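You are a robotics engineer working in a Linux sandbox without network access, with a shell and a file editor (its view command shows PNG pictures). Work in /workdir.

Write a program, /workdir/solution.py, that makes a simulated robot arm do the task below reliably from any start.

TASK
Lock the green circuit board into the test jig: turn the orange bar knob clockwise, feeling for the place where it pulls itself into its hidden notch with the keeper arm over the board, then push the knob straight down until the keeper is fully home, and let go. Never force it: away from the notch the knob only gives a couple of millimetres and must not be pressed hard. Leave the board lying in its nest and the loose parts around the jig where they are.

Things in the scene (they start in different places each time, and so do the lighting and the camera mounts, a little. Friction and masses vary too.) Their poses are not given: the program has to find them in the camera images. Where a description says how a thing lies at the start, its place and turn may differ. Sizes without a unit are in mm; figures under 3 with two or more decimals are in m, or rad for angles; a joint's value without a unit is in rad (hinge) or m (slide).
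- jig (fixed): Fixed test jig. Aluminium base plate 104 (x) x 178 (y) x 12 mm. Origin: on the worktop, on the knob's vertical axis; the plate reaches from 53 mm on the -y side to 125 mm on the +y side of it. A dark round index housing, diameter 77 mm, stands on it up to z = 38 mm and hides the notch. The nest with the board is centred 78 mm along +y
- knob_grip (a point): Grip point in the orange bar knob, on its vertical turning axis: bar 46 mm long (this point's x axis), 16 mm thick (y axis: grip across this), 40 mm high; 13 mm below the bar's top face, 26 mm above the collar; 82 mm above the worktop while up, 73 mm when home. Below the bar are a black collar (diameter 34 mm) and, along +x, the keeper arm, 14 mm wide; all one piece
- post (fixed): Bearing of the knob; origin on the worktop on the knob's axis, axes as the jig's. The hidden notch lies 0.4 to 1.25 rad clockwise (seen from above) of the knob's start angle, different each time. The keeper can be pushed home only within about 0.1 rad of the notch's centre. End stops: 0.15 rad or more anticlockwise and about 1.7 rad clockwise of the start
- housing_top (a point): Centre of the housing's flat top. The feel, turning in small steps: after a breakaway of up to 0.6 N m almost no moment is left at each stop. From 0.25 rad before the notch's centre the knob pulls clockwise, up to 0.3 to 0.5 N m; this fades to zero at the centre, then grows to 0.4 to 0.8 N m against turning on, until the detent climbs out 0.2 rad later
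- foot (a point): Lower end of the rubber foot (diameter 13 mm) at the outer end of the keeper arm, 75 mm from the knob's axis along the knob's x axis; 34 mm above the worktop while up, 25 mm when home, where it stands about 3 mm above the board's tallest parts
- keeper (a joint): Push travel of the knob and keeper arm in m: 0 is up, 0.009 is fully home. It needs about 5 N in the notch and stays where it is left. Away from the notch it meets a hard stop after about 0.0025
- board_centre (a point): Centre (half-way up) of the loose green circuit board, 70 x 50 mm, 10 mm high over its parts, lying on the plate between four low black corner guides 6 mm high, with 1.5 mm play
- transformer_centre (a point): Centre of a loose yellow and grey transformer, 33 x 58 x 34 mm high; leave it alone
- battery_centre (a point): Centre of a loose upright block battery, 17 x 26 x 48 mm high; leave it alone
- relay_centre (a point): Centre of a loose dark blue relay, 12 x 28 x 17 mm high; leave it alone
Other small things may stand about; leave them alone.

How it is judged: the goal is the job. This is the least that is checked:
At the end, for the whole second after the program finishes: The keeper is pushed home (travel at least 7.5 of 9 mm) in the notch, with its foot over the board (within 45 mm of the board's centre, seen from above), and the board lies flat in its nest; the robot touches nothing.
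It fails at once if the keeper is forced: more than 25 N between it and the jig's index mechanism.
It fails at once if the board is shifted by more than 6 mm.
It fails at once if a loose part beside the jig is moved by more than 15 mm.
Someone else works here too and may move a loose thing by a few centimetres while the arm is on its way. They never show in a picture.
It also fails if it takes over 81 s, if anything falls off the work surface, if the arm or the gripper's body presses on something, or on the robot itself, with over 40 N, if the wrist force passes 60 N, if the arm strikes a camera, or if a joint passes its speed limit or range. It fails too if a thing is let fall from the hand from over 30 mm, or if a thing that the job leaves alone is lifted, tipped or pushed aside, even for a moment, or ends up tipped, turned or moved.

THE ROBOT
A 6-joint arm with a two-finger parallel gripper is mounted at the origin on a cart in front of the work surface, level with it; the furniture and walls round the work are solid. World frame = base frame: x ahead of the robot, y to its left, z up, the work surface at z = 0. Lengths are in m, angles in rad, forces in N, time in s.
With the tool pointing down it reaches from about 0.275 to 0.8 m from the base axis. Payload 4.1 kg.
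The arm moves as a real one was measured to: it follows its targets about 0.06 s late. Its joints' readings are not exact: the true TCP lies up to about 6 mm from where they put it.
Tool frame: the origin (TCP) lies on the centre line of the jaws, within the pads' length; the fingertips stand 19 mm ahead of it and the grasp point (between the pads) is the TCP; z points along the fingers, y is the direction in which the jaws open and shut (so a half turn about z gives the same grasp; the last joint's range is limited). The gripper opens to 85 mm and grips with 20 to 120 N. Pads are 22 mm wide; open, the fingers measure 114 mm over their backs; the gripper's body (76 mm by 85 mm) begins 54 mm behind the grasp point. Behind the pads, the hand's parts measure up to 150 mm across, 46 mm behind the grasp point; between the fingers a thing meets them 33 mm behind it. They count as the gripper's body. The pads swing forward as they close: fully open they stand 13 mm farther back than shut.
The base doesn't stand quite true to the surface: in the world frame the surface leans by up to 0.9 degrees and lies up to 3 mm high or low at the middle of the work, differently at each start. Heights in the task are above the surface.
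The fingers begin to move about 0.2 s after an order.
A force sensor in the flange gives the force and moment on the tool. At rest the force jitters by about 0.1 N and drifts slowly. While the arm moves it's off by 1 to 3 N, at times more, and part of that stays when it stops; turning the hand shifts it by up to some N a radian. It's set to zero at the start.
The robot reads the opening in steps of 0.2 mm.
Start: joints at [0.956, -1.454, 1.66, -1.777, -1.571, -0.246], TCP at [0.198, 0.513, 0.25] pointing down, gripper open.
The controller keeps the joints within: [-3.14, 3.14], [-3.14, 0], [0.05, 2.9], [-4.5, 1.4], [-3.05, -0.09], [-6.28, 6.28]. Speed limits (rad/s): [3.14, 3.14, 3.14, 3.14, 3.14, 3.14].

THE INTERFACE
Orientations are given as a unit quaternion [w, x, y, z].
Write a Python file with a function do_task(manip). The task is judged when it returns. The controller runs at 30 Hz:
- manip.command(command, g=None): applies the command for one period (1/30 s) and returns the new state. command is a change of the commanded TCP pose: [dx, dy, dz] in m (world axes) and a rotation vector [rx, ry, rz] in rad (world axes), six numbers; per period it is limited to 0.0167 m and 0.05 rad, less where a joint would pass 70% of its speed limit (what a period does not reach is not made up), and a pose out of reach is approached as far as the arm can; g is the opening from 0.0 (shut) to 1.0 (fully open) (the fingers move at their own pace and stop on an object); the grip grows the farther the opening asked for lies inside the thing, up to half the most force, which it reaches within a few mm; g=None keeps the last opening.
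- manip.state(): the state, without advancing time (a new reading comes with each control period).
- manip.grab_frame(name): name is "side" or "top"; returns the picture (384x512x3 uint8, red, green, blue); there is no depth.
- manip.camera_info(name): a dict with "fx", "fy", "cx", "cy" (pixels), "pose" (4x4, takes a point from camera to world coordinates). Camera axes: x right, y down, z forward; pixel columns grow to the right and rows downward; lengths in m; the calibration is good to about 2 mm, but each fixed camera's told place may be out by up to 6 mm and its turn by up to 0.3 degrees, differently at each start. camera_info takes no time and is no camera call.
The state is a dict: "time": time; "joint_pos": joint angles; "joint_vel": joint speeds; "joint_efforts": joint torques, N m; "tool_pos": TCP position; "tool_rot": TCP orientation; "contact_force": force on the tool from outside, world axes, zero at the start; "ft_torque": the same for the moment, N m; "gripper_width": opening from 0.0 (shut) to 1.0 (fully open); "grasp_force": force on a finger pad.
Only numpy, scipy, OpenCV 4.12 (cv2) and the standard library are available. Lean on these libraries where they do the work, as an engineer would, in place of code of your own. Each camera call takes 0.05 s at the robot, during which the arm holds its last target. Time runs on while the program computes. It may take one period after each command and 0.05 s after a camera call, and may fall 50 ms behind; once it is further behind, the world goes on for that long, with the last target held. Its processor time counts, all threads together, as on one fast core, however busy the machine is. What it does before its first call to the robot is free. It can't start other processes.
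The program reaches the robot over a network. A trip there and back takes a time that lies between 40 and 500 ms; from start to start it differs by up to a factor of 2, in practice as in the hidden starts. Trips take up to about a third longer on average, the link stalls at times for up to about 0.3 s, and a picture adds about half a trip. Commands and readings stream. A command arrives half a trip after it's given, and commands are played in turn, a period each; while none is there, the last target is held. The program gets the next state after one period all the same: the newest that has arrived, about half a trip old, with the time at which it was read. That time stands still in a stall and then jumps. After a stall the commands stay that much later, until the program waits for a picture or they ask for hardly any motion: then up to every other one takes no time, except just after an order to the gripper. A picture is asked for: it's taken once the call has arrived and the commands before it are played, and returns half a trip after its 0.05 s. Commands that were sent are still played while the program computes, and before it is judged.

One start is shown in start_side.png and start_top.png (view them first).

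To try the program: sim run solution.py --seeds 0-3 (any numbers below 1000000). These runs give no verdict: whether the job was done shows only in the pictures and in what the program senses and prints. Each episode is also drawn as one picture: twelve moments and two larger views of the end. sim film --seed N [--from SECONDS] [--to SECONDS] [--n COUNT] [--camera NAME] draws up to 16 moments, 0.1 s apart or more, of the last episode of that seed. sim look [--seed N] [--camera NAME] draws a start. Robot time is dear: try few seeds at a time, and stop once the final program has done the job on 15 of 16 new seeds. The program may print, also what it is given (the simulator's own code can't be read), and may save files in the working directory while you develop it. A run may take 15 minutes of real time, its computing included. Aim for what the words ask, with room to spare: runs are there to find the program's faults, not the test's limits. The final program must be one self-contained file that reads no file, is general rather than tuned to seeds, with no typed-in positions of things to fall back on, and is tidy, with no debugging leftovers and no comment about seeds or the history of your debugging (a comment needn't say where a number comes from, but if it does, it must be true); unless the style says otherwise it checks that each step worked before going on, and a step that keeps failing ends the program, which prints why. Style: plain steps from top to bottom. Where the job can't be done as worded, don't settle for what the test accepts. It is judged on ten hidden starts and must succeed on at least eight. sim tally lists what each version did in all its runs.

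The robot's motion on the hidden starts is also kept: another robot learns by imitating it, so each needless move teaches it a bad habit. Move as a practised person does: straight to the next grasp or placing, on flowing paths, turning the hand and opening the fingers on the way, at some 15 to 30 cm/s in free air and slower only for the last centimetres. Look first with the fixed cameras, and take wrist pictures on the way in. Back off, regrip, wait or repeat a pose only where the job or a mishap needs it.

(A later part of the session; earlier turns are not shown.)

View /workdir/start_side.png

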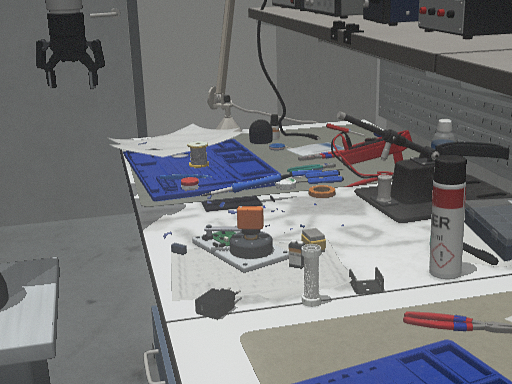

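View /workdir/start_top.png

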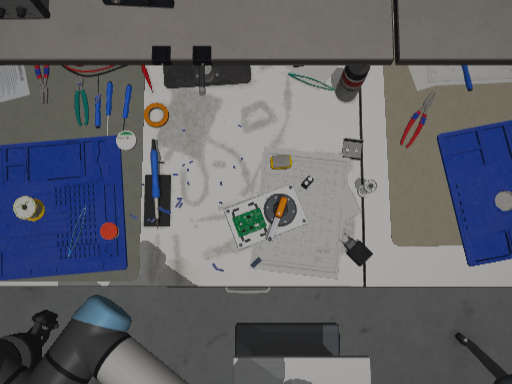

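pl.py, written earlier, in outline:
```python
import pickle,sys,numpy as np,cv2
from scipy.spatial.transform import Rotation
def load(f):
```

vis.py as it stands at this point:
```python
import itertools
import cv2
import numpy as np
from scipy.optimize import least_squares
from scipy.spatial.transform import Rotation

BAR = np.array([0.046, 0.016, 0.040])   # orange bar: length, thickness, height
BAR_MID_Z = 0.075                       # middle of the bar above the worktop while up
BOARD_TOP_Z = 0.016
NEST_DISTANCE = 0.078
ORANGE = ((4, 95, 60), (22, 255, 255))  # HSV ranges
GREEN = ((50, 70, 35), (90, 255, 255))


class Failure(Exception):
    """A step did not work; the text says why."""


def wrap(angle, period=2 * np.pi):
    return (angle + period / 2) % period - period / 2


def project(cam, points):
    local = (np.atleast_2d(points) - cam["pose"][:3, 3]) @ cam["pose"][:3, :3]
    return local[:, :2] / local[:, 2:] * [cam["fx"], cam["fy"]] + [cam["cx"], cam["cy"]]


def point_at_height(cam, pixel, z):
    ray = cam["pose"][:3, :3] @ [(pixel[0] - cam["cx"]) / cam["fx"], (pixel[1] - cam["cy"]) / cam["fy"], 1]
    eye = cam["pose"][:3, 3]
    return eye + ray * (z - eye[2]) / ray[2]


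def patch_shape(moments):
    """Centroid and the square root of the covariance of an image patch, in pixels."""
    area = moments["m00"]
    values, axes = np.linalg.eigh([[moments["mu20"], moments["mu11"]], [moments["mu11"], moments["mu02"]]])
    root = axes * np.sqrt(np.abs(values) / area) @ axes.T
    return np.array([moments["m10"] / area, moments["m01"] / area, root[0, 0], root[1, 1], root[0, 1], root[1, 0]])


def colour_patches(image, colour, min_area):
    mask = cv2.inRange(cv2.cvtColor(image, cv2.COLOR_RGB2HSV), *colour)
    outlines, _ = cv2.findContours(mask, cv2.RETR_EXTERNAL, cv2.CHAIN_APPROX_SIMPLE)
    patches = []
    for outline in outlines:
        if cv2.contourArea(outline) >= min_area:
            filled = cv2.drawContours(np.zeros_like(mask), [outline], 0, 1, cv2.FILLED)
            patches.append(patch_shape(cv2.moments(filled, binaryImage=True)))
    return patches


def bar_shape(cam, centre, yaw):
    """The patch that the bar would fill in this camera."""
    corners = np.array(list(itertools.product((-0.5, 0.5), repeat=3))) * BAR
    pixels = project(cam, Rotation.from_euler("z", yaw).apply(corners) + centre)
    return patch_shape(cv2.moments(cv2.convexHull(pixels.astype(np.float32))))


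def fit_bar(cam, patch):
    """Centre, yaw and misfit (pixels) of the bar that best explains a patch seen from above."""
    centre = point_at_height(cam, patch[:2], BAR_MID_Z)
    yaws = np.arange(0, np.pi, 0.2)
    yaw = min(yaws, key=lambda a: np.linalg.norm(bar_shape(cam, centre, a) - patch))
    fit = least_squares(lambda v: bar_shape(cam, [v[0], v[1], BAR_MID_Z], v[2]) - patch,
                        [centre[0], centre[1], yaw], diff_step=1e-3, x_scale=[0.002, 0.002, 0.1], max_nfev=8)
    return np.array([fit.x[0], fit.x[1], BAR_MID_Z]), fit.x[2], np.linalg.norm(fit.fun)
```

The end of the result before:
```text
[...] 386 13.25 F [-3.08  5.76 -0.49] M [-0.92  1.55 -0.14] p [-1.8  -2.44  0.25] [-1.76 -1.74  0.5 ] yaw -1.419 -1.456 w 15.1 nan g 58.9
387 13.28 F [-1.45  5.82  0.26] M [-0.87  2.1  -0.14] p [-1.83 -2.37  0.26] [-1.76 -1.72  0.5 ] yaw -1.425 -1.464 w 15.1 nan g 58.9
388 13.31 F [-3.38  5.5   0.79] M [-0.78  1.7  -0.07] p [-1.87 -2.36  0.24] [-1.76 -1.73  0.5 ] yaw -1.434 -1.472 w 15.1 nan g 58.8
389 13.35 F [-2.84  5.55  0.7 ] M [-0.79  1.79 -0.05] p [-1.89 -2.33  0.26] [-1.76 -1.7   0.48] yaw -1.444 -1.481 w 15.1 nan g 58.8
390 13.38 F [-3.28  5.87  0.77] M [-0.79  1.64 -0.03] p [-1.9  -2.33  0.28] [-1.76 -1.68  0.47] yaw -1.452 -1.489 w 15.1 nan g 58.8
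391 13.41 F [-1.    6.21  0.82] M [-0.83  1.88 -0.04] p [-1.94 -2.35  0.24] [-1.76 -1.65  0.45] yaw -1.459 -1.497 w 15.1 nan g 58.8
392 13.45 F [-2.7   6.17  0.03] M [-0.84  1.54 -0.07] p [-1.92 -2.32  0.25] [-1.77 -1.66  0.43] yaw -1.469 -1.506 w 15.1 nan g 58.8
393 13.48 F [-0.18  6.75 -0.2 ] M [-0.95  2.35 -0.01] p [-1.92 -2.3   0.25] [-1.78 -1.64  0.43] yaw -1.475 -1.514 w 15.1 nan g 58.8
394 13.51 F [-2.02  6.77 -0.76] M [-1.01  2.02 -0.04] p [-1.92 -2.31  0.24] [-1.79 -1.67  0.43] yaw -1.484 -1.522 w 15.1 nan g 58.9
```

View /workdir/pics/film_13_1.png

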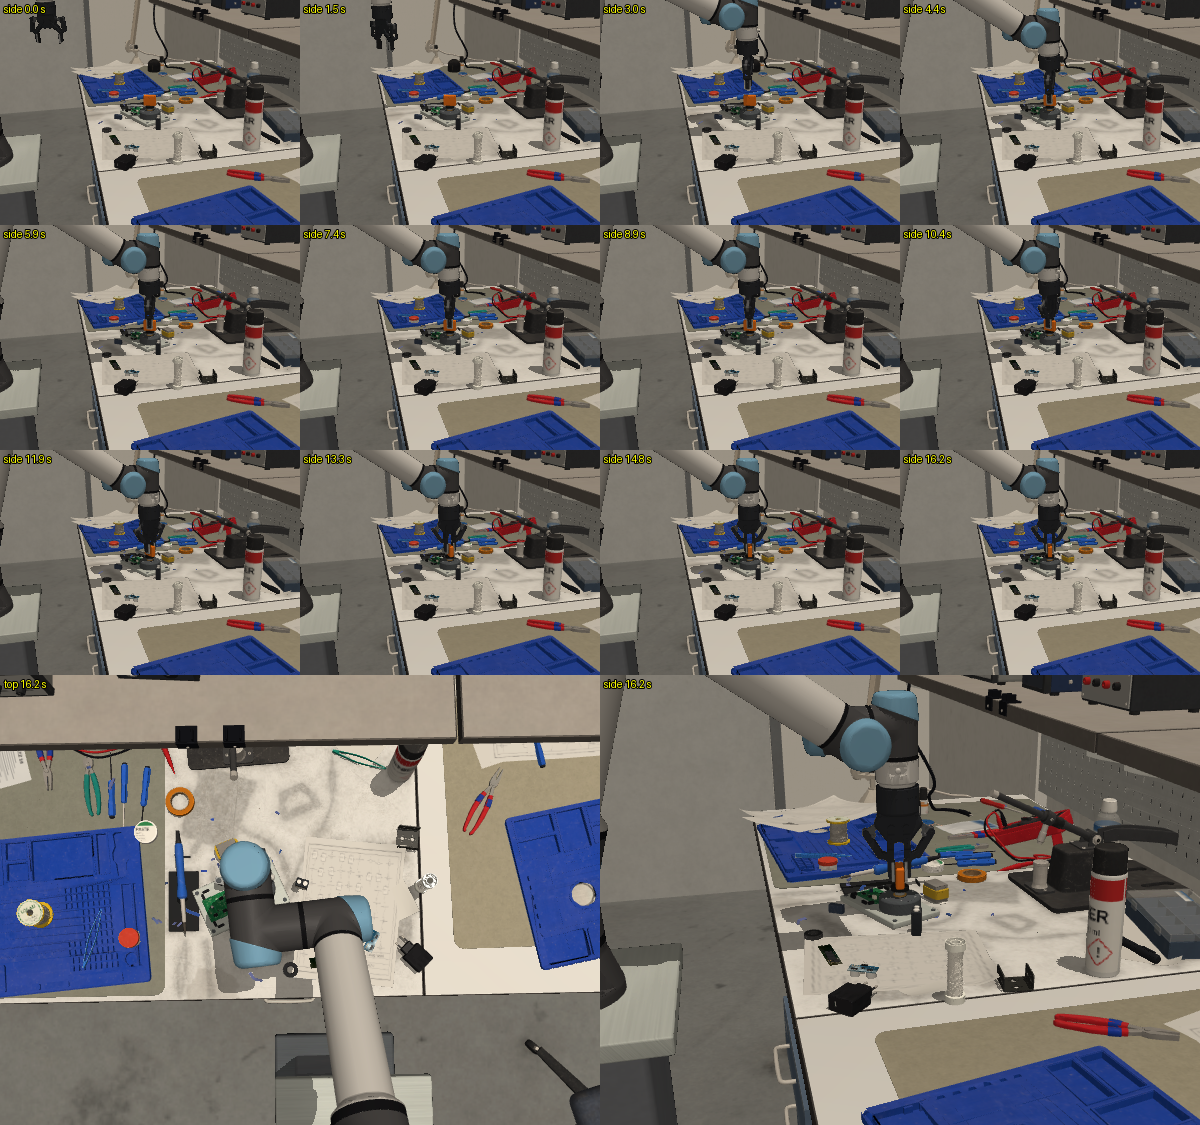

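```bash
cd /workdir; cat > solution.py <<'E'
"""Lock the circuit board into the test jig.

Find the orange knob with the fixed cameras, grip it, turn it clockwise until it is felt to pull
itself into its notch, push it home and let go.  Lengths in m, angles in rad, forces in N.
"""
import itertools

import cv2
import numpy as np
from scipy.interpolate import BPoly
from scipy.optimize import least_squares
from scipy.spatial.transform import Rotation

# The jig
BAR = np.array([0.046, 0.016, 0.040])   # orange bar: length, thickness, height
BAR_MID_Z = 0.075                       # middle of the bar above the worktop while up
BOARD_Z = 0.016                         # the board's green face above the worktop
NEST_DISTANCE = 0.078                   # from the knob's axis to the board's centre
KEEPER_LENGTH = 0.075                   # from the knob's axis to the foot
NOTCH_RANGE = (0.4, 1.25)               # clockwise of the start angle
PULL_WIDTH = 0.25                       # the pull begins this far before the notch's centre
FULL_TRAVEL = 0.009
ORANGE = ((4, 95, 60), (22, 255, 255))  # HSV ranges
GREEN = ((50, 70, 35), (90, 255, 255))

# The robot
DT = 1 / 30
FULL_OPENING = 0.085
SENSOR_LEVER = 0.26                     # from the force sensor to the pads
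UP = np.array([0.0, 0.0, 1.0])

# The motion
GRIP_HEIGHT = 0.011                     # TCP above the bar's middle: fingertips clear of the collar
CLEAR_OPENING = 0.054
GRIP_OPENING = 0.012
FREE_SPEED = 0.26
YIELD_SIDEWAYS = 0.00035                # m/s per N
YIELD_UPWARDS = 0.00015                 # m/s per N
PULL_MOMENT = 0.12                      # N m clockwise that counts as the notch's pull
SEAT_FORCE = 12.0                       # the push ends here
OVERLOAD = 30.0


class Failure(Exception):
    """A step did not work; the text says why."""


def wrap(angle, period=2 * np.pi):
    return (angle + period / 2) % period - period / 2


def direction(heading):
    return np.array([np.cos(heading), np.sin(heading), 0.0])


# ---------------------------------------------------------------- seeing

def project(cam, points):
    local = (points - cam["pose"][:3, 3]) @ cam["pose"][:3, :3]
    return local[:, :2] / local[:, 2:] * [cam["fx"], cam["fy"]] + [cam["cx"], cam["cy"]]


def point_at_height(cam, pixel, z):
    eye = cam["pose"][:3, 3]
    ray = cam["pose"][:3, :3] @ [(pixel[0] - cam["cx"]) / cam["fx"], (pixel[1] - cam["cy"]) / cam["fy"], 1]
    return eye + ray * (z - eye[2]) / ray[2]


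def patch_from_moments(m):
    """A patch as six numbers in pixels: its centroid and the square root of its covariance."""
    variances, axes = np.linalg.eigh(np.array([[m["mu20"], m["mu11"]], [m["mu11"], m["mu02"]]]) / m["m00"])
    spread = axes * np.sqrt(np.abs(variances)) @ axes.T
    return np.r_[m["m10"] / m["m00"], m["m01"] / m["m00"], spread.ravel()]


def colour_patches(image, colour, min_area):
    mask = cv2.inRange(cv2.cvtColor(image, cv2.COLOR_RGB2HSV), *colour)
    outlines, _ = cv2.findContours(mask, cv2.RETR_EXTERNAL, cv2.CHAIN_APPROX_SIMPLE)
    filled = (cv2.drawContours(np.zeros_like(mask), [outline], 0, 1, cv2.FILLED)
              for outline in outlines if cv2.contourArea(outline) >= min_area)
    return [patch_from_moments(cv2.moments(shape, binaryImage=True)) for shape in filled]


def bar_patch(cam, centre, heading):
    """The patch that the bar would fill in this camera."""
    corners = np.array(list(itertools.product((-0.5, 0.5), repeat=3))) * BAR
    pixels = project(cam, Rotation.from_euler("z", heading).apply(corners) + centre)
    return patch_from_moments(cv2.moments(cv2.convexHull(pixels.astype(np.float32))))


def fit_bar(cam, patch):
    """Misfit (pixels), centre and heading of the bar that best explains a patch seen from above."""
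    guess = point_at_height(cam, patch[:2], BAR_MID_Z)
    heading = min(np.arange(0.1, np.pi, 0.2), key=lambda a: np.linalg.norm(bar_patch(cam, guess, a) - patch))
    fit = least_squares(lambda v: bar_patch(cam, guess + [v[0] - 1, v[1] - 1, 0], heading + v[2] - 1) - patch,
                        np.ones(3), diff_step=1e-3, x_scale=[0.002, 0.002, 0.1], max_nfev=8)
    shift = fit.x - 1
    return np.linalg.norm(fit.fun), guess + [shift[0], shift[1], 0], heading + shift[2]


def find_bar_from_side(cam, image, centre, heading):
    """The bar's patch in the side picture, or None if it is not in full view where expected."""
    expected = bar_patch(cam, centre, heading)
    patches = [p for p in colour_patches(image, ORANGE, 150)
               if np.linalg.norm((p - expected)[:2]) < 16 and np.linalg.norm((p - expected)[2:]) < 1.5]
    return min(patches, key=lambda p: np.linalg.norm(p - expected), default=None)


def locate_jig(manip):
    """The bar's centre, the keeper arm's heading and the board's centre."""
    top, side = manip.camera_info("top"), manip.camera_info("side")
    top_image, side_image = manip.grab_frame("top"), manip.grab_frame("side")

    fits = [fit_bar(top, patch) for patch in colour_patches(top_image, ORANGE, 70)]
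    greens = [point_at_height(top, patch[:2], BOARD_Z) for patch in colour_patches(top_image, GREEN, 200)]
    jigs = [(misfit, centre, heading, green - centre) for misfit, centre, heading in fits for green in greens
            if misfit < 1.4 and abs(np.linalg.norm((green - centre)[:2]) - NEST_DISTANCE) < 0.012]
    if not jigs:
        raise Failure("the top picture shows no orange bar with the green board beside it")
    _, centre, heading, to_board = min(jigs, key=lambda jig: jig[0])

    # The keeper is on that end of the bar which a clockwise turn to the notch brings over the board.
    likely = np.arctan2(to_board[1], to_board[0]) + np.mean(NOTCH_RANGE)
    heading = likely + wrap(heading - likely, np.pi)

    # Each camera's mount is a little off, so weigh both views and the bar's known height.
    in_top, in_side = bar_patch(top, centre, heading), find_bar_from_side(side, side_image, centre, heading)
    if in_side is not None:
        def errors(p):
            return np.r_[(bar_patch(top, p, heading) - in_top)[:2] / 2.2,
                         (bar_patch(side, p, heading) - in_side)[:2] / 2.6, (p[2] - BAR_MID_Z) / 0.002]
        centre = least_squares(lambda v: errors(v - 1), centre + 1, diff_step=1e-3, max_nfev=5).x - 1
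    return centre, heading, centre + to_board


# ---------------------------------------------------------------- moving and feeling

class Hand:
    """The tool, pointing down: its commanded position, yaw and opening, and its latest readings."""

    def __init__(self, manip):
        self.manip = manip
        self.state = manip.state()
        self.fresh = False
        self.pos, self.rot = np.array(self.state["tool_pos"]), self.read_rot()
        self.yaw = self.rot.as_euler("xyz")[2]
        self.opening = self.read_opening()
        self.force_zero, self.moment_zero = np.zeros(3), np.zeros(3)

    def step(self, move=(0, 0, 0), turn=0.0, opening=None):
        """Command one period: a move, an anticlockwise turn and, if given, a new opening."""
        self.pos, self.yaw = self.pos + move, self.yaw + turn
        rot = Rotation.from_euler("xz", [np.pi, self.yaw])
        command, self.rot = np.r_[move, (rot * self.rot.inv()).as_rotvec()], rot
        order = None
        if opening is not None and opening != self.opening:
            self.opening, order = opening, opening / FULL_OPENING
        before = self.state["time"]
        self.state = self.manip.command(command, order)
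        self.fresh = self.state["time"] > before
        if max(np.linalg.norm(self.side_force()), abs(self.up_force())) > OVERLOAD:
            raise Failure("the hand met a force of over %.0f N" % OVERLOAD)

    def read_rot(self):
        return Rotation.from_quat(np.roll(self.state["tool_rot"], -1))

    def read_yaw(self):
        return self.yaw + wrap(self.read_rot().as_euler("xyz")[2] - self.yaw)

    def read_height(self):
        return self.state["tool_pos"][2]

    def read_opening(self):
        return self.state["gripper_width"] * FULL_OPENING

    def up_force(self):
        return self.state["contact_force"][2] - self.force_zero[2]

    def moment(self):
        return self.state["ft_torque"] - self.moment_zero

    def side_force(self):
        """Level force on the pads, from the tilting moments: they drift less than the force as the hand turns."""
        return np.cross(UP, self.moment()) / SENSOR_LEVER

    def give(self, upwards=True):
        """This period's move that yields to the force on the hand; none while the readings stall."""
        speed = YIELD_SIDEWAYS * self.side_force() + upwards * YIELD_UPWARDS * self.up_force() * UP
        return speed * DT * self.fresh

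    def glide(self, corners, yaw, opening):
        """Follow a smooth curve drawn towards the corners; turn and set the opening early on the way."""
        path = BPoly(np.array([self.pos, *corners])[:, None], [0, 1])(np.linspace(0, 1, 400))
        along = np.r_[0, np.cumsum(np.linalg.norm(np.diff(path, axis=0), axis=1))]
        left = along[-1] - along
        speed = np.minimum.reduce([np.sqrt(1.2 * along), np.sqrt(0.7 * left), 0.015 + 2.5 * left])
        speed = np.minimum(speed, FREE_SPEED)
        times = np.r_[0, np.cumsum(2 * np.diff(along) / (speed[1:] + speed[:-1]))]
        first_yaw, first_opening = self.yaw, self.opening
        for t in np.linspace(0, times[-1], int(times[-1] / DT) + 2)[1:]:
            share = 0.5 - 0.5 * np.cos(np.pi * min(1, t / (0.65 * times[-1])))
            target = np.array([np.interp(t, times, axis) for axis in path.T])
            self.step(target - self.pos, first_yaw + share * (yaw - first_yaw) - self.yaw,
                      first_opening + share * (opening - first_opening))


def periods(seconds):
    return range(round(seconds / DT))


def paced(speed, lead, max_lead):
    """One period's advance, cut so that the command stays within max_lead of the last reading."""
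    return np.clip(max_lead - lead, 0, speed * DT)


# ---------------------------------------------------------------- the steps

def reach(hand, centre, heading):
    """One flowing move that ends straight down, with the fingers astride the bar."""
    goal = centre + GRIP_HEIGHT * UP
    midway = np.r_[(hand.pos[:2] + goal[:2]) / 2, hand.pos[2]]
    yaw = hand.yaw + wrap(heading - hand.yaw, np.pi)
    hand.glide([midway, goal + 0.14 * UP, goal + 0.08 * UP, goal], yaw, CLEAR_OPENING)


def grip(hand):
    """Close on the bar; the pad that touches first tells how far to shift to be centred on it."""
    closing = 0.016

    def close(move):
        advance = paced(closing, hand.read_opening() - hand.opening, 0.006)
        hand.step(move, opening=max(GRIP_OPENING, hand.opening - advance))

    readings = []
    for _ in periods(0.4):                  # the fingers are only just starting: zero the sensor
        close(np.zeros(3))
        readings.append(np.r_[hand.state["contact_force"], hand.state["ft_torque"]])
    hand.force_zero, hand.moment_zero = np.split(np.median(readings[-5:], axis=0), 2)

    across = direction(hand.yaw + np.pi / 2)
    shift, held = None, 0
    for _ in periods(10):
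        touch = hand.side_force() @ across
        if shift is None and abs(touch) > 1.2:
            shift = np.sign(touch) * max(0, hand.read_opening() - BAR[1]) / 2
        if shift:
            part = np.clip(shift, -closing * DT, closing * DT)
            shift -= part
            close(part * across)
        else:
            close(hand.give() * (hand.state["grasp_force"] > 10))
        held += hand.state["grasp_force"] > 30
        if held >= 5:
            break
    if held < 5 or abs(hand.read_opening() - BAR[1]) > 0.003:
        raise Failure("the fingers did not close on the bar (opening %.1f mm)" % (1000 * hand.read_opening()))


def turn_to_notch(hand, start_yaw):
    """Turn clockwise until the knob pulls, then on slowly until the pull has faded to nothing."""
    from_yaw = hand.read_yaw()
    off_axis = 0.0                          # the knob's axis from the TCP, along the bar
    speed, pulled, moments = 0.0, False, []
    for _ in periods(25):
        wanted, max_lead = (0.14, 0.035) if pulled else (0.28, 0.08)
        speed += np.clip(wanted - speed, -0.03, 0.03)
        turn = paced(speed, hand.read_yaw() - hand.yaw, max_lead)
        across = direction(hand.yaw + np.pi / 2)
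        hand.step(hand.give() + off_axis * turn * across, -turn)
        if not hand.fresh:
            continue

        # Turning about the wrong point loads the pads sideways: learn the true axis from that.
        drag = hand.side_force() @ across
        off_axis = np.clip(off_axis + 0.006 * drag * turn, -0.02, 0.02)
        moments.append(hand.moment()[2] - off_axis * drag)
        resistance = np.median(moments[-5:])
        turned = start_yaw - hand.read_yaw()
        if pulled and resistance > 0:
            return
        if resistance < -PULL_MOMENT and from_yaw - hand.read_yaw() > 0.08 \
                and turned > NOTCH_RANGE[0] - PULL_WIDTH:
            pulled = True
        if resistance > 1.2:
            raise Failure("the knob resists turning with %.1f N m" % resistance)
        if turned > NOTCH_RANGE[1] + 0.15:
            break
    raise Failure("felt no notch in %.2f rad of turning" % (start_yaw - hand.read_yaw()))


def push(hand, up_height):
    """Push straight down, gently, to a firm stop; returns the travel."""
    forces = []
    for _ in periods(15):
        advance = paced(0.004, hand.read_height() - hand.pos[2], 0.0009)
        hand.step(hand.give(upwards=False) - advance * UP)
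        forces.append(hand.up_force())
        if np.median(forces[-3:]) > SEAT_FORCE or up_height - hand.read_height() > FULL_TRAVEL + 0.003:
            break
    return up_height - hand.read_height()


def let_go(hand):
    """Open the fingers and rise clear of the bar."""
    for _ in periods(3):
        hand.step(opening=CLEAR_OPENING)
        if hand.read_opening() > BAR[1] + 0.006:
            hand.glide([hand.pos + 0.07 * UP], hand.yaw, CLEAR_OPENING)
            return
    raise Failure("the fingers did not open")


def lock_board(manip):
    hand = Hand(manip)
    centre, heading, board = locate_jig(manip)
    reach(hand, centre, heading)
    grip(hand)
    start_yaw, up_height = hand.read_yaw(), hand.read_height()
    turn_to_notch(hand, start_yaw)
    travel = push(hand, up_height)
    turned = start_yaw - hand.read_yaw()
    foot = centre + KEEPER_LENGTH * direction(heading - turned)
    print(turned, travel, np.linalg.norm((foot - board)[:2]))
    let_go(hand)


def do_task(manip):
    try:
        lock_board(manip)
    except Failure as why:
        print("Stopped:", why)
E
cat > wrap.txt <<'E'

import pickle as _p, time as _t, sys as _s
_do=do_task
class _M:
    def __init__(s,m): s.m=m; s.log=[]; s.pics=[]
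    def __getattr__(s,k): return getattr(s.m,k)
    def grab_frame(s,n):
        im=s.m.grab_frame(n); s.pics.append((n,im,s.m.camera_info(n))); return im
    def command(s,c,g=None):
        st=s.m.command(c,g); f=_s._getframe(1); h=f.f_locals['self']; f=f.f_back
        while f.f_code.co_name in('close','glide'): f=f.f_back
        tag=f.f_code.co_name
        s.log.append(dict(st,cpos=h.pos.copy(),cyaw=h.yaw,cw=h.opening,tag='go' if tag=='reach' else tag,off=f.f_locals.get('off_axis',np.nan),res=f.f_locals.get('resistance',np.nan),pulled=float(bool(f.f_locals.get('pulled',0)))))
        return st
def do_task(manip):
    m=_M(manip); side=manip.camera_info('side')
    try: _do(m)
    finally:
        m.grab_frame('side'); n=_t.time_ns()
        _p.dump(m.log,open(f'/workdir/logs/{n}.pkl','wb')); _p.dump(m.pics,open(f'/workdir/logs/{n}.pic','wb'))
E
mkdir -p logs; cat solution.py wrap.txt > dev.py; sim run dev.py --seeds 8; python3 pl.py $(ls logs/*.pkl|tail -1) 3
```

View /workdir/plot.png

```text
seed 8: ran (17.39 s)
  peaks (forces smoothed over 0.04 s; joint_speed as a share of its limit): {'wrist_N': 14.17, 'joint_speed': 0.21}
  printed:
    0.6761165225285349 0.009350159623845389 0.024340146847051488
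seed 8 drawn, picture: /workdir/pics/film_14_8.png
1 run
```

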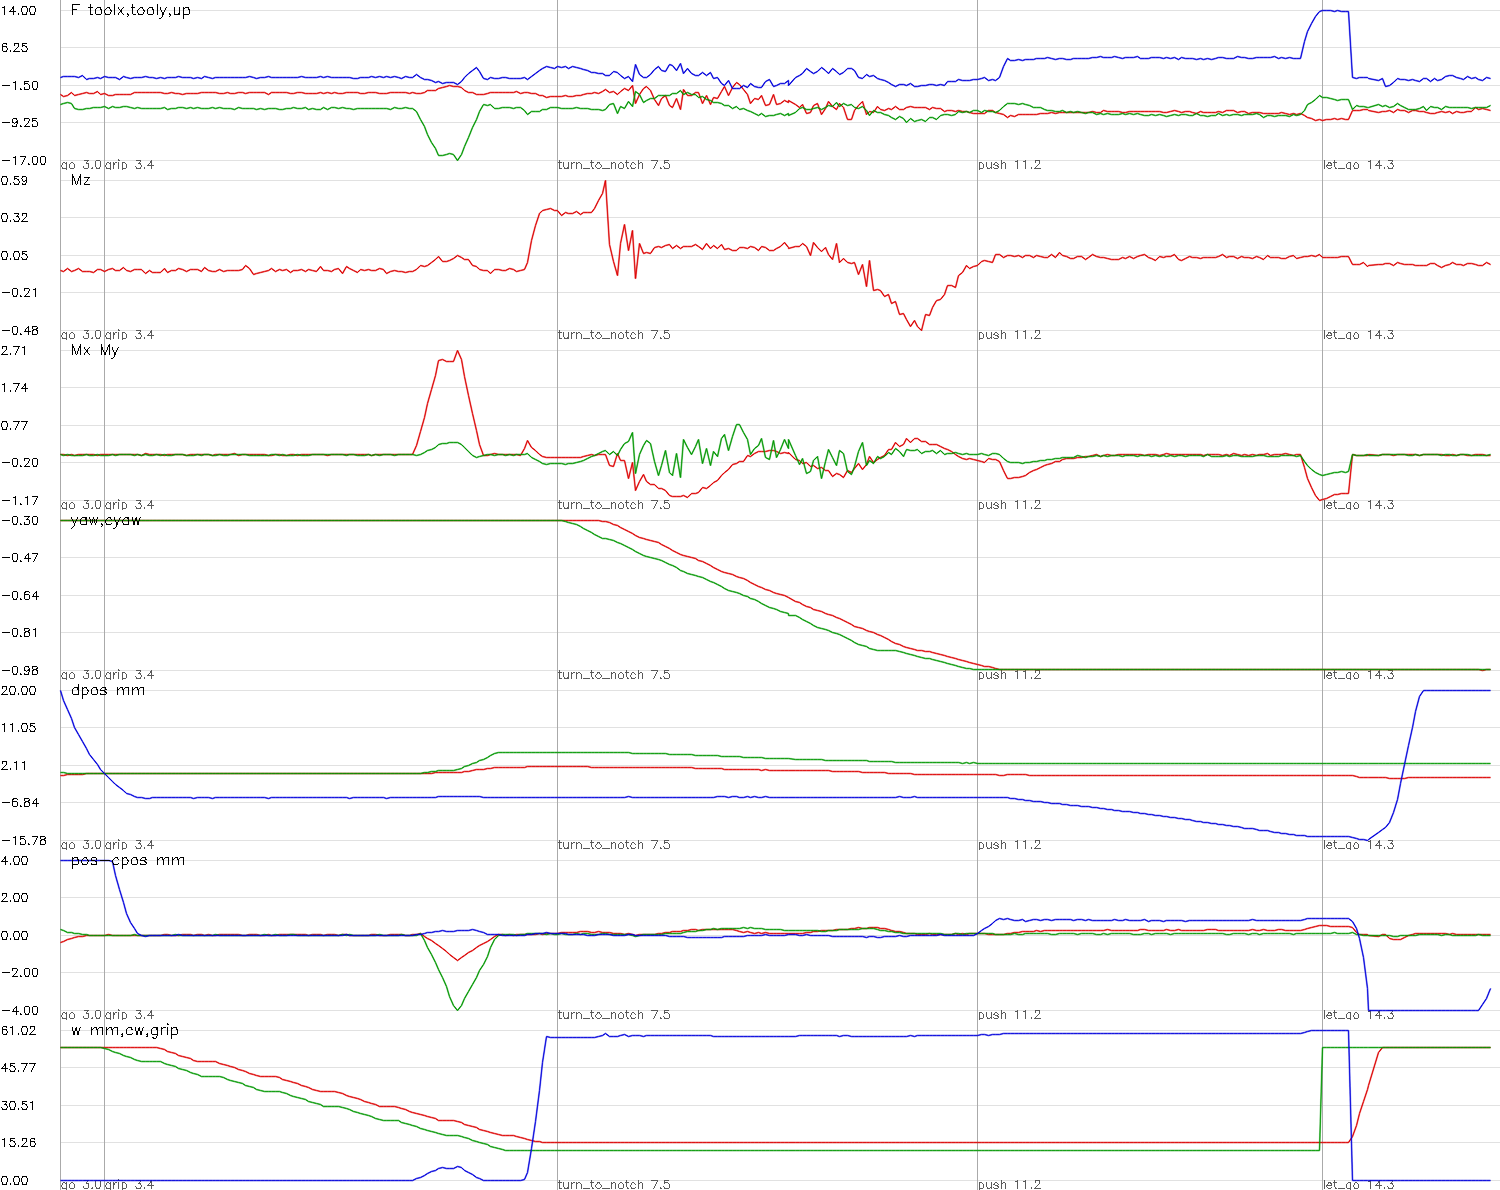

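```bash
cd /workdir; python3 - <<'E'
s=open('solution.py').read()
s=s.replace("YIELD_SIDEWAYS = 0.00035 ","YIELD_SIDEWAYS = 0.00028 ")
s=s.replace("off_axis + 0.006 * drag","off_axis + 0.0035 * drag")
s=s.replace("closing = 0.016","closing = 0.015").replace("hand.read_opening() - hand.opening, 0.006)","hand.read_opening() - hand.opening, 0.008)")
s=s.replace("(0.14, 0.035) if pulled else (0.28, 0.08)","(0.14, 0.05) if pulled else (0.28, 0.09)")
s=s.replace("SEAT_FORCE = 12.0                       # the push ends here","SEAT_FORCE = 10.0                       # the push ends here")
a=s.index("def push(");
s=s[:a]+'''def push(hand, up_height):
    """Push straight down, gently, to a firm stop, then take the load off; returns the travel."""
    forces, heights, max_lead = [], [], 0.0008
    for _ in periods(15):
        advance = paced(0.004, hand.read_height() - hand.pos[2], max_lead)
        hand.step(hand.give(upwards=False) - advance * UP)
        if not hand.fresh:
            continue
        forces.append(hand.up_force())
        heights.append(hand.read_height())
        travel = up_height - heights[-1]
        if travel > FULL_TRAVEL + 0.003:
            raise Failure("the push met no stop: the fingers are slipping on the bar")
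        if np.median(forces[-3:]) > SEAT_FORCE:
            hand.step((hand.read_height() - hand.pos[2]) * UP)
            return travel
        if len(heights) > 15 and heights[-8] - heights[-1] < 0.0002:    # at a standstill: lean a little more
            max_lead += 0.0004 * DT
    raise Failure("the push did not reach a firm stop")


def rise_to(hand, height):
    """Bring the gripped knob back up after a push beside the notch."""
    for _ in periods(3):
        if hand.read_height() > height - 0.0004:
            return
        hand.step(hand.give(upwards=False) + np.clip(height - hand.pos[2], 0, 0.005 * DT) * UP)
    raise Failure("the knob did not come back up")


def let_go(hand):
    """Open the fingers and rise clear of the bar."""
    for _ in periods(3):
        hand.step(opening=CLEAR_OPENING)
        if hand.read_opening() > BAR[1] + 0.004:
            hand.glide([hand.pos + 0.07 * UP], hand.yaw, CLEAR_OPENING)
            return
    raise Failure("the fingers did not open")


def seen_drop(manip, first_patch, centre, heading, turned):
    """How much lower the side camera sees the bar than at the start, or None if it is hidden."""
    side = manip.camera_info("side")
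    image = manip.grab_frame("side")
    patch = find_bar_from_side(side, image, centre - FULL_TRAVEL * UP, heading - turned)
    if patch is None or first_patch is None:
        return None
    first_row = bar_patch(side, centre, heading)[1]
    up_row, home_row = (bar_patch(side, centre - drop * UP, heading - turned)[1] for drop in (0, FULL_TRAVEL))
    return FULL_TRAVEL * ((patch[1] - first_patch[1]) - (up_row - first_row)) / (home_row - up_row)


def lock_board(manip):
    hand = Hand(manip)

    # 1. Look.
    centre, heading, board, first_patch = locate_jig(manip)

    # 2. Take hold of the bar.
    reach(hand, centre, heading)
    grip(hand)
    start_yaw, up_height = hand.read_yaw(), hand.read_height()

    # 3. Turn into the notch and push home; if the push stops short, come up and feel on.
    for _ in range(3):
        turn_to_notch(hand, start_yaw)
        travel = push(hand, up_height)
        if travel > HOME_TRAVEL:
            break
        print("The push stopped after %.1f mm; feeling on." % (1000 * travel))
        rise_to(hand, up_height)
    else:
        raise Failure("the keeper would not go home in three tries")
    turned = start_yaw - hand.read_yaw()

    # 4. Let go.
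    let_go(hand)

    # 5. Check the result.
    foot = centre + KEEPER_LENGTH * direction(heading - turned)
    foot_offset = np.linalg.norm((foot - board)[:2])
    if foot_offset > 0.045:
        raise Failure("the keeper is home, but its foot is %.0f mm from the board's centre" % (1000 * foot_offset))
    drop = seen_drop(manip, first_patch, centre, heading, turned)
    if drop is not None and drop < 0.006:
        raise Failure("after letting go the knob is seen only %.1f mm down" % (1000 * drop))
    print("Locked: turned %.2f rad, pushed %.1f mm (%s), foot %.0f mm from the board's centre."
          % (turned, 1000 * travel, "not seen" if drop is None else "seen %.1f mm down" % (1000 * drop),
             1000 * foot_offset))


def do_task(manip):
    try:
        lock_board(manip)
    except Failure as why:
        print("Stopped:", why)
'''
s=s.replace("FULL_TRAVEL = 0.009\n","FULL_TRAVEL = 0.009\nHOME_TRAVEL = 0.0078                    # the least measured push that counts as home\n")
s=s.replace("return centre, heading, centre + to_board","return centre, heading, centre + to_board, in_side")
s=s.replace('''"""The bar's centre, the keeper arm's heading and the board's centre."""''','''"""The bar's centre, the keeper arm's heading, the board's centre and the bar's patch from the side."""''')
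open('solution.py','w').write(s)
E
cat > an.py <<'E'
from pl import *
import glob
n=int(sys.argv[1]); fs=sorted(glob.glob('logs/*.pkl'))[-n:]
ims=[]
for f in fs:
    D=load(f); T=D['tag']; t=D['time']
    g=np.where(T=='grip')[0]; tu=np.where(T=='turn_to_notch')[0]; pu=np.where(T=='push')[0]; go=np.where(T=='go')[0]
    lag=np.argmin([np.abs(D['tool_pos'][go[40:70]]-D['cpos'][go[40:70]-k]).sum() for k in range(20)])
    z=np.median(D['ft_torque'][g[7:12]],0); fz=D['contact_force'][:,2]-np.median(D['contact_force'][g[7:12],2])
    S=np.linalg.norm((D['ft_torque']-z)[:,:2],axis=1)/.26
    sp=np.linalg.norm(np.diff(D['cpos'][go],axis=0),axis=1).max()*30
    s=f"lag {lag} stale {(np.diff(t)<=0).sum()} vmax {sp:.2f} m0 {z.round(2)} mend {D['ft_torque'][-1].round(2)} shift {np.linalg.norm(D['cpos'][g[-1]]-D['cpos'][g[0]])*1e3:.1f} Sgrip {S[g].max():.1f} fzgrip {fz[g].max():.1f}"
    if len(tu): s+=f" off {D['off'][tu[-1]]*1e3:.1f} Sturn {S[tu].max():.1f} fzturn {fz[tu].min():.1f} {fz[tu].max():.1f} resmin {np.nanmin(D['res'][tu][15:]):.2f}"
    if len(pu): s+=f" Frun {np.median(fz[pu]):.1f} Fmax {fz[pu[0]:].max():.1f} Mzpush {np.median(D['ft_torque'][pu,2])-z[2]:.2f}"
    print(s, 't',[round(float(t[a[0]]),1) for a in (g,tu,pu) if len(a)],round(t[-1],1))
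    im=np.full((240,480,3),255,np.uint8)
    if len(tu):
        k=np.r_[tu,pu]; x=(D['yaw'][tu[0]]-D['yaw'][k])*330+10
        for v in (0,-.12): cv2.line(im,(0,int(130-v*200)),(480,int(130-v*200)),(180,)*3)
        for v in np.arange(0,1.5,.1): cv2.line(im,(int(v*330+10),0),(int(v*330+10),240),(230,)*3)
        cv2.polylines(im,[np.c_[x,130-200*(D['ft_torque'][k,2]-z[2])].astype(np.int32)],0,(200,160,160))
        cv2.polylines(im,[np.c_[x[1:len(tu)],130-200*np.nan_to_num(D['res'][tu[1:]])].astype(np.int32)],0,(0,0,220))
    cv2.rectangle(im,(0,0),(479,239),(0,0,0)); ims.append(im)
while len(ims)%4: ims.append(ims[0]*0)
cv2.imwrite('plot.png',np.vstack([np.hstack(ims[i:i+4]) for i in range(0,len(ims),4)]))
E
cat solution.py wrap.txt > dev.py; sim run dev.py --seeds 0-3 | grep -v -e drawn -e printed; python3 an.py 5
```

View /workdir/plot.png

```text
seed 0: ran (17.19 s, 0.07 s of it while the program computed)
  peaks (forces smoothed over 0.04 s; joint_speed as a share of its limit): {'wrist_N': 11.0, 'joint_speed': 0.34}
    Locked: turned 0.70 rad, pushed 9.3 mm (seen 9.3 mm down), foot 16 mm from the board's centre.
seed 1: ran (17.65 s, 0.07 s of it while the program computed)
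  peaks (forces smoothed over 0.04 s; joint_speed as a share of its limit): {'wrist_N': 11.5, 'joint_speed': 0.21}
    Locked: turned 0.89 rad, pushed 9.1 mm (seen 8.9 mm down), foot 5 mm from the board's centre.
seed 2: ran (17.95 s, 0.18 s of it while the program computed)
  peaks (forces smoothed over 0.04 s; joint_speed as a share of its limit): {'wrist_N': 11.72, 'joint_speed': 0.37}
    Locked: turned 1.10 rad, pushed 9.3 mm (seen 9.0 mm down), foot 13 mm from the board's centre.
seed 3: ran (16.64 s)
  peaks (forces smoothed over 0.04 s; joint_speed as a share of its limit): {'wrist_N': 16.45, 'joint_speed': 0.49}
    Locked: turned 0.78 rad, pushed 9.4 mm (seen 8.9 mm down), foot 5 mm from the board's centre.
4 run
lag 4 stale 7 vmax 0.26 m0 [ 0.   -0.01 -0.05] mend [-0.    0.01 -0.01] shift 5.3 Sgrip 10.5 fzgrip 2.2 off -4.7 Sturn 4.8 fzturn -2.3 3.0 resmin -0.39 Frun 4.0 Fmax 14.0 Mzpush 0.09 t [3.4, 7.5, 11.2] 15.8
lag 3 stale 0 vmax 0.26 m0 [-0.01 -0.01  0.02] mend [ 0.01 -0.01  0.  ] shift 1.4 Sgrip 6.1 fzgrip 3.8 off 2.8 Sturn 3.0 fzturn -2.2 2.1 resmin -0.29 Frun 3.6 Fmax 11.4 Mzpush 0.03 t [4.2, 7.2, 11.5] 16.2
lag 5 stale 0 vmax 0.26 m0 [ 0.01  0.03 -0.04] mend [ 0.02  0.05 -0.13] shift 1.5 Sgrip 9.7 fzgrip 4.2 off -1.9 Sturn 3.2 fzturn -2.2 2.3 resmin -0.36 Frun 4.2 Fmax 11.7 Mzpush 0.08 t [3.5, 6.6, 10.4] 15.8
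lag 5 stale 3 vmax 0.26 m0 [0.   0.03 0.02] mend [-0.01  0.02  0.01] shift 6.7 Sgrip 9.0 fzgrip 2.9 off 8.1 Sturn 7.1 fzturn -5.2 3.4 resmin -0.12 Frun 3.9 Fmax 15.5 Mzpush 0.10 t [3.6, 6.7, 9.7] 14.9
lag 4 stale 1 vmax 0.26 m0 [-0.04  0.17 -0.01] mend [0.01 0.05 0.03] shift 0.1 Sgrip 0.8 fzgrip 2.8 off 3.7 Sturn 3.1 fzturn -3.6 2.5 resmin -0.35 Frun 4.1 Fmax 11.3 Mzpush 0.04 t [4.1, 7.2, 9.9] 15.5
```

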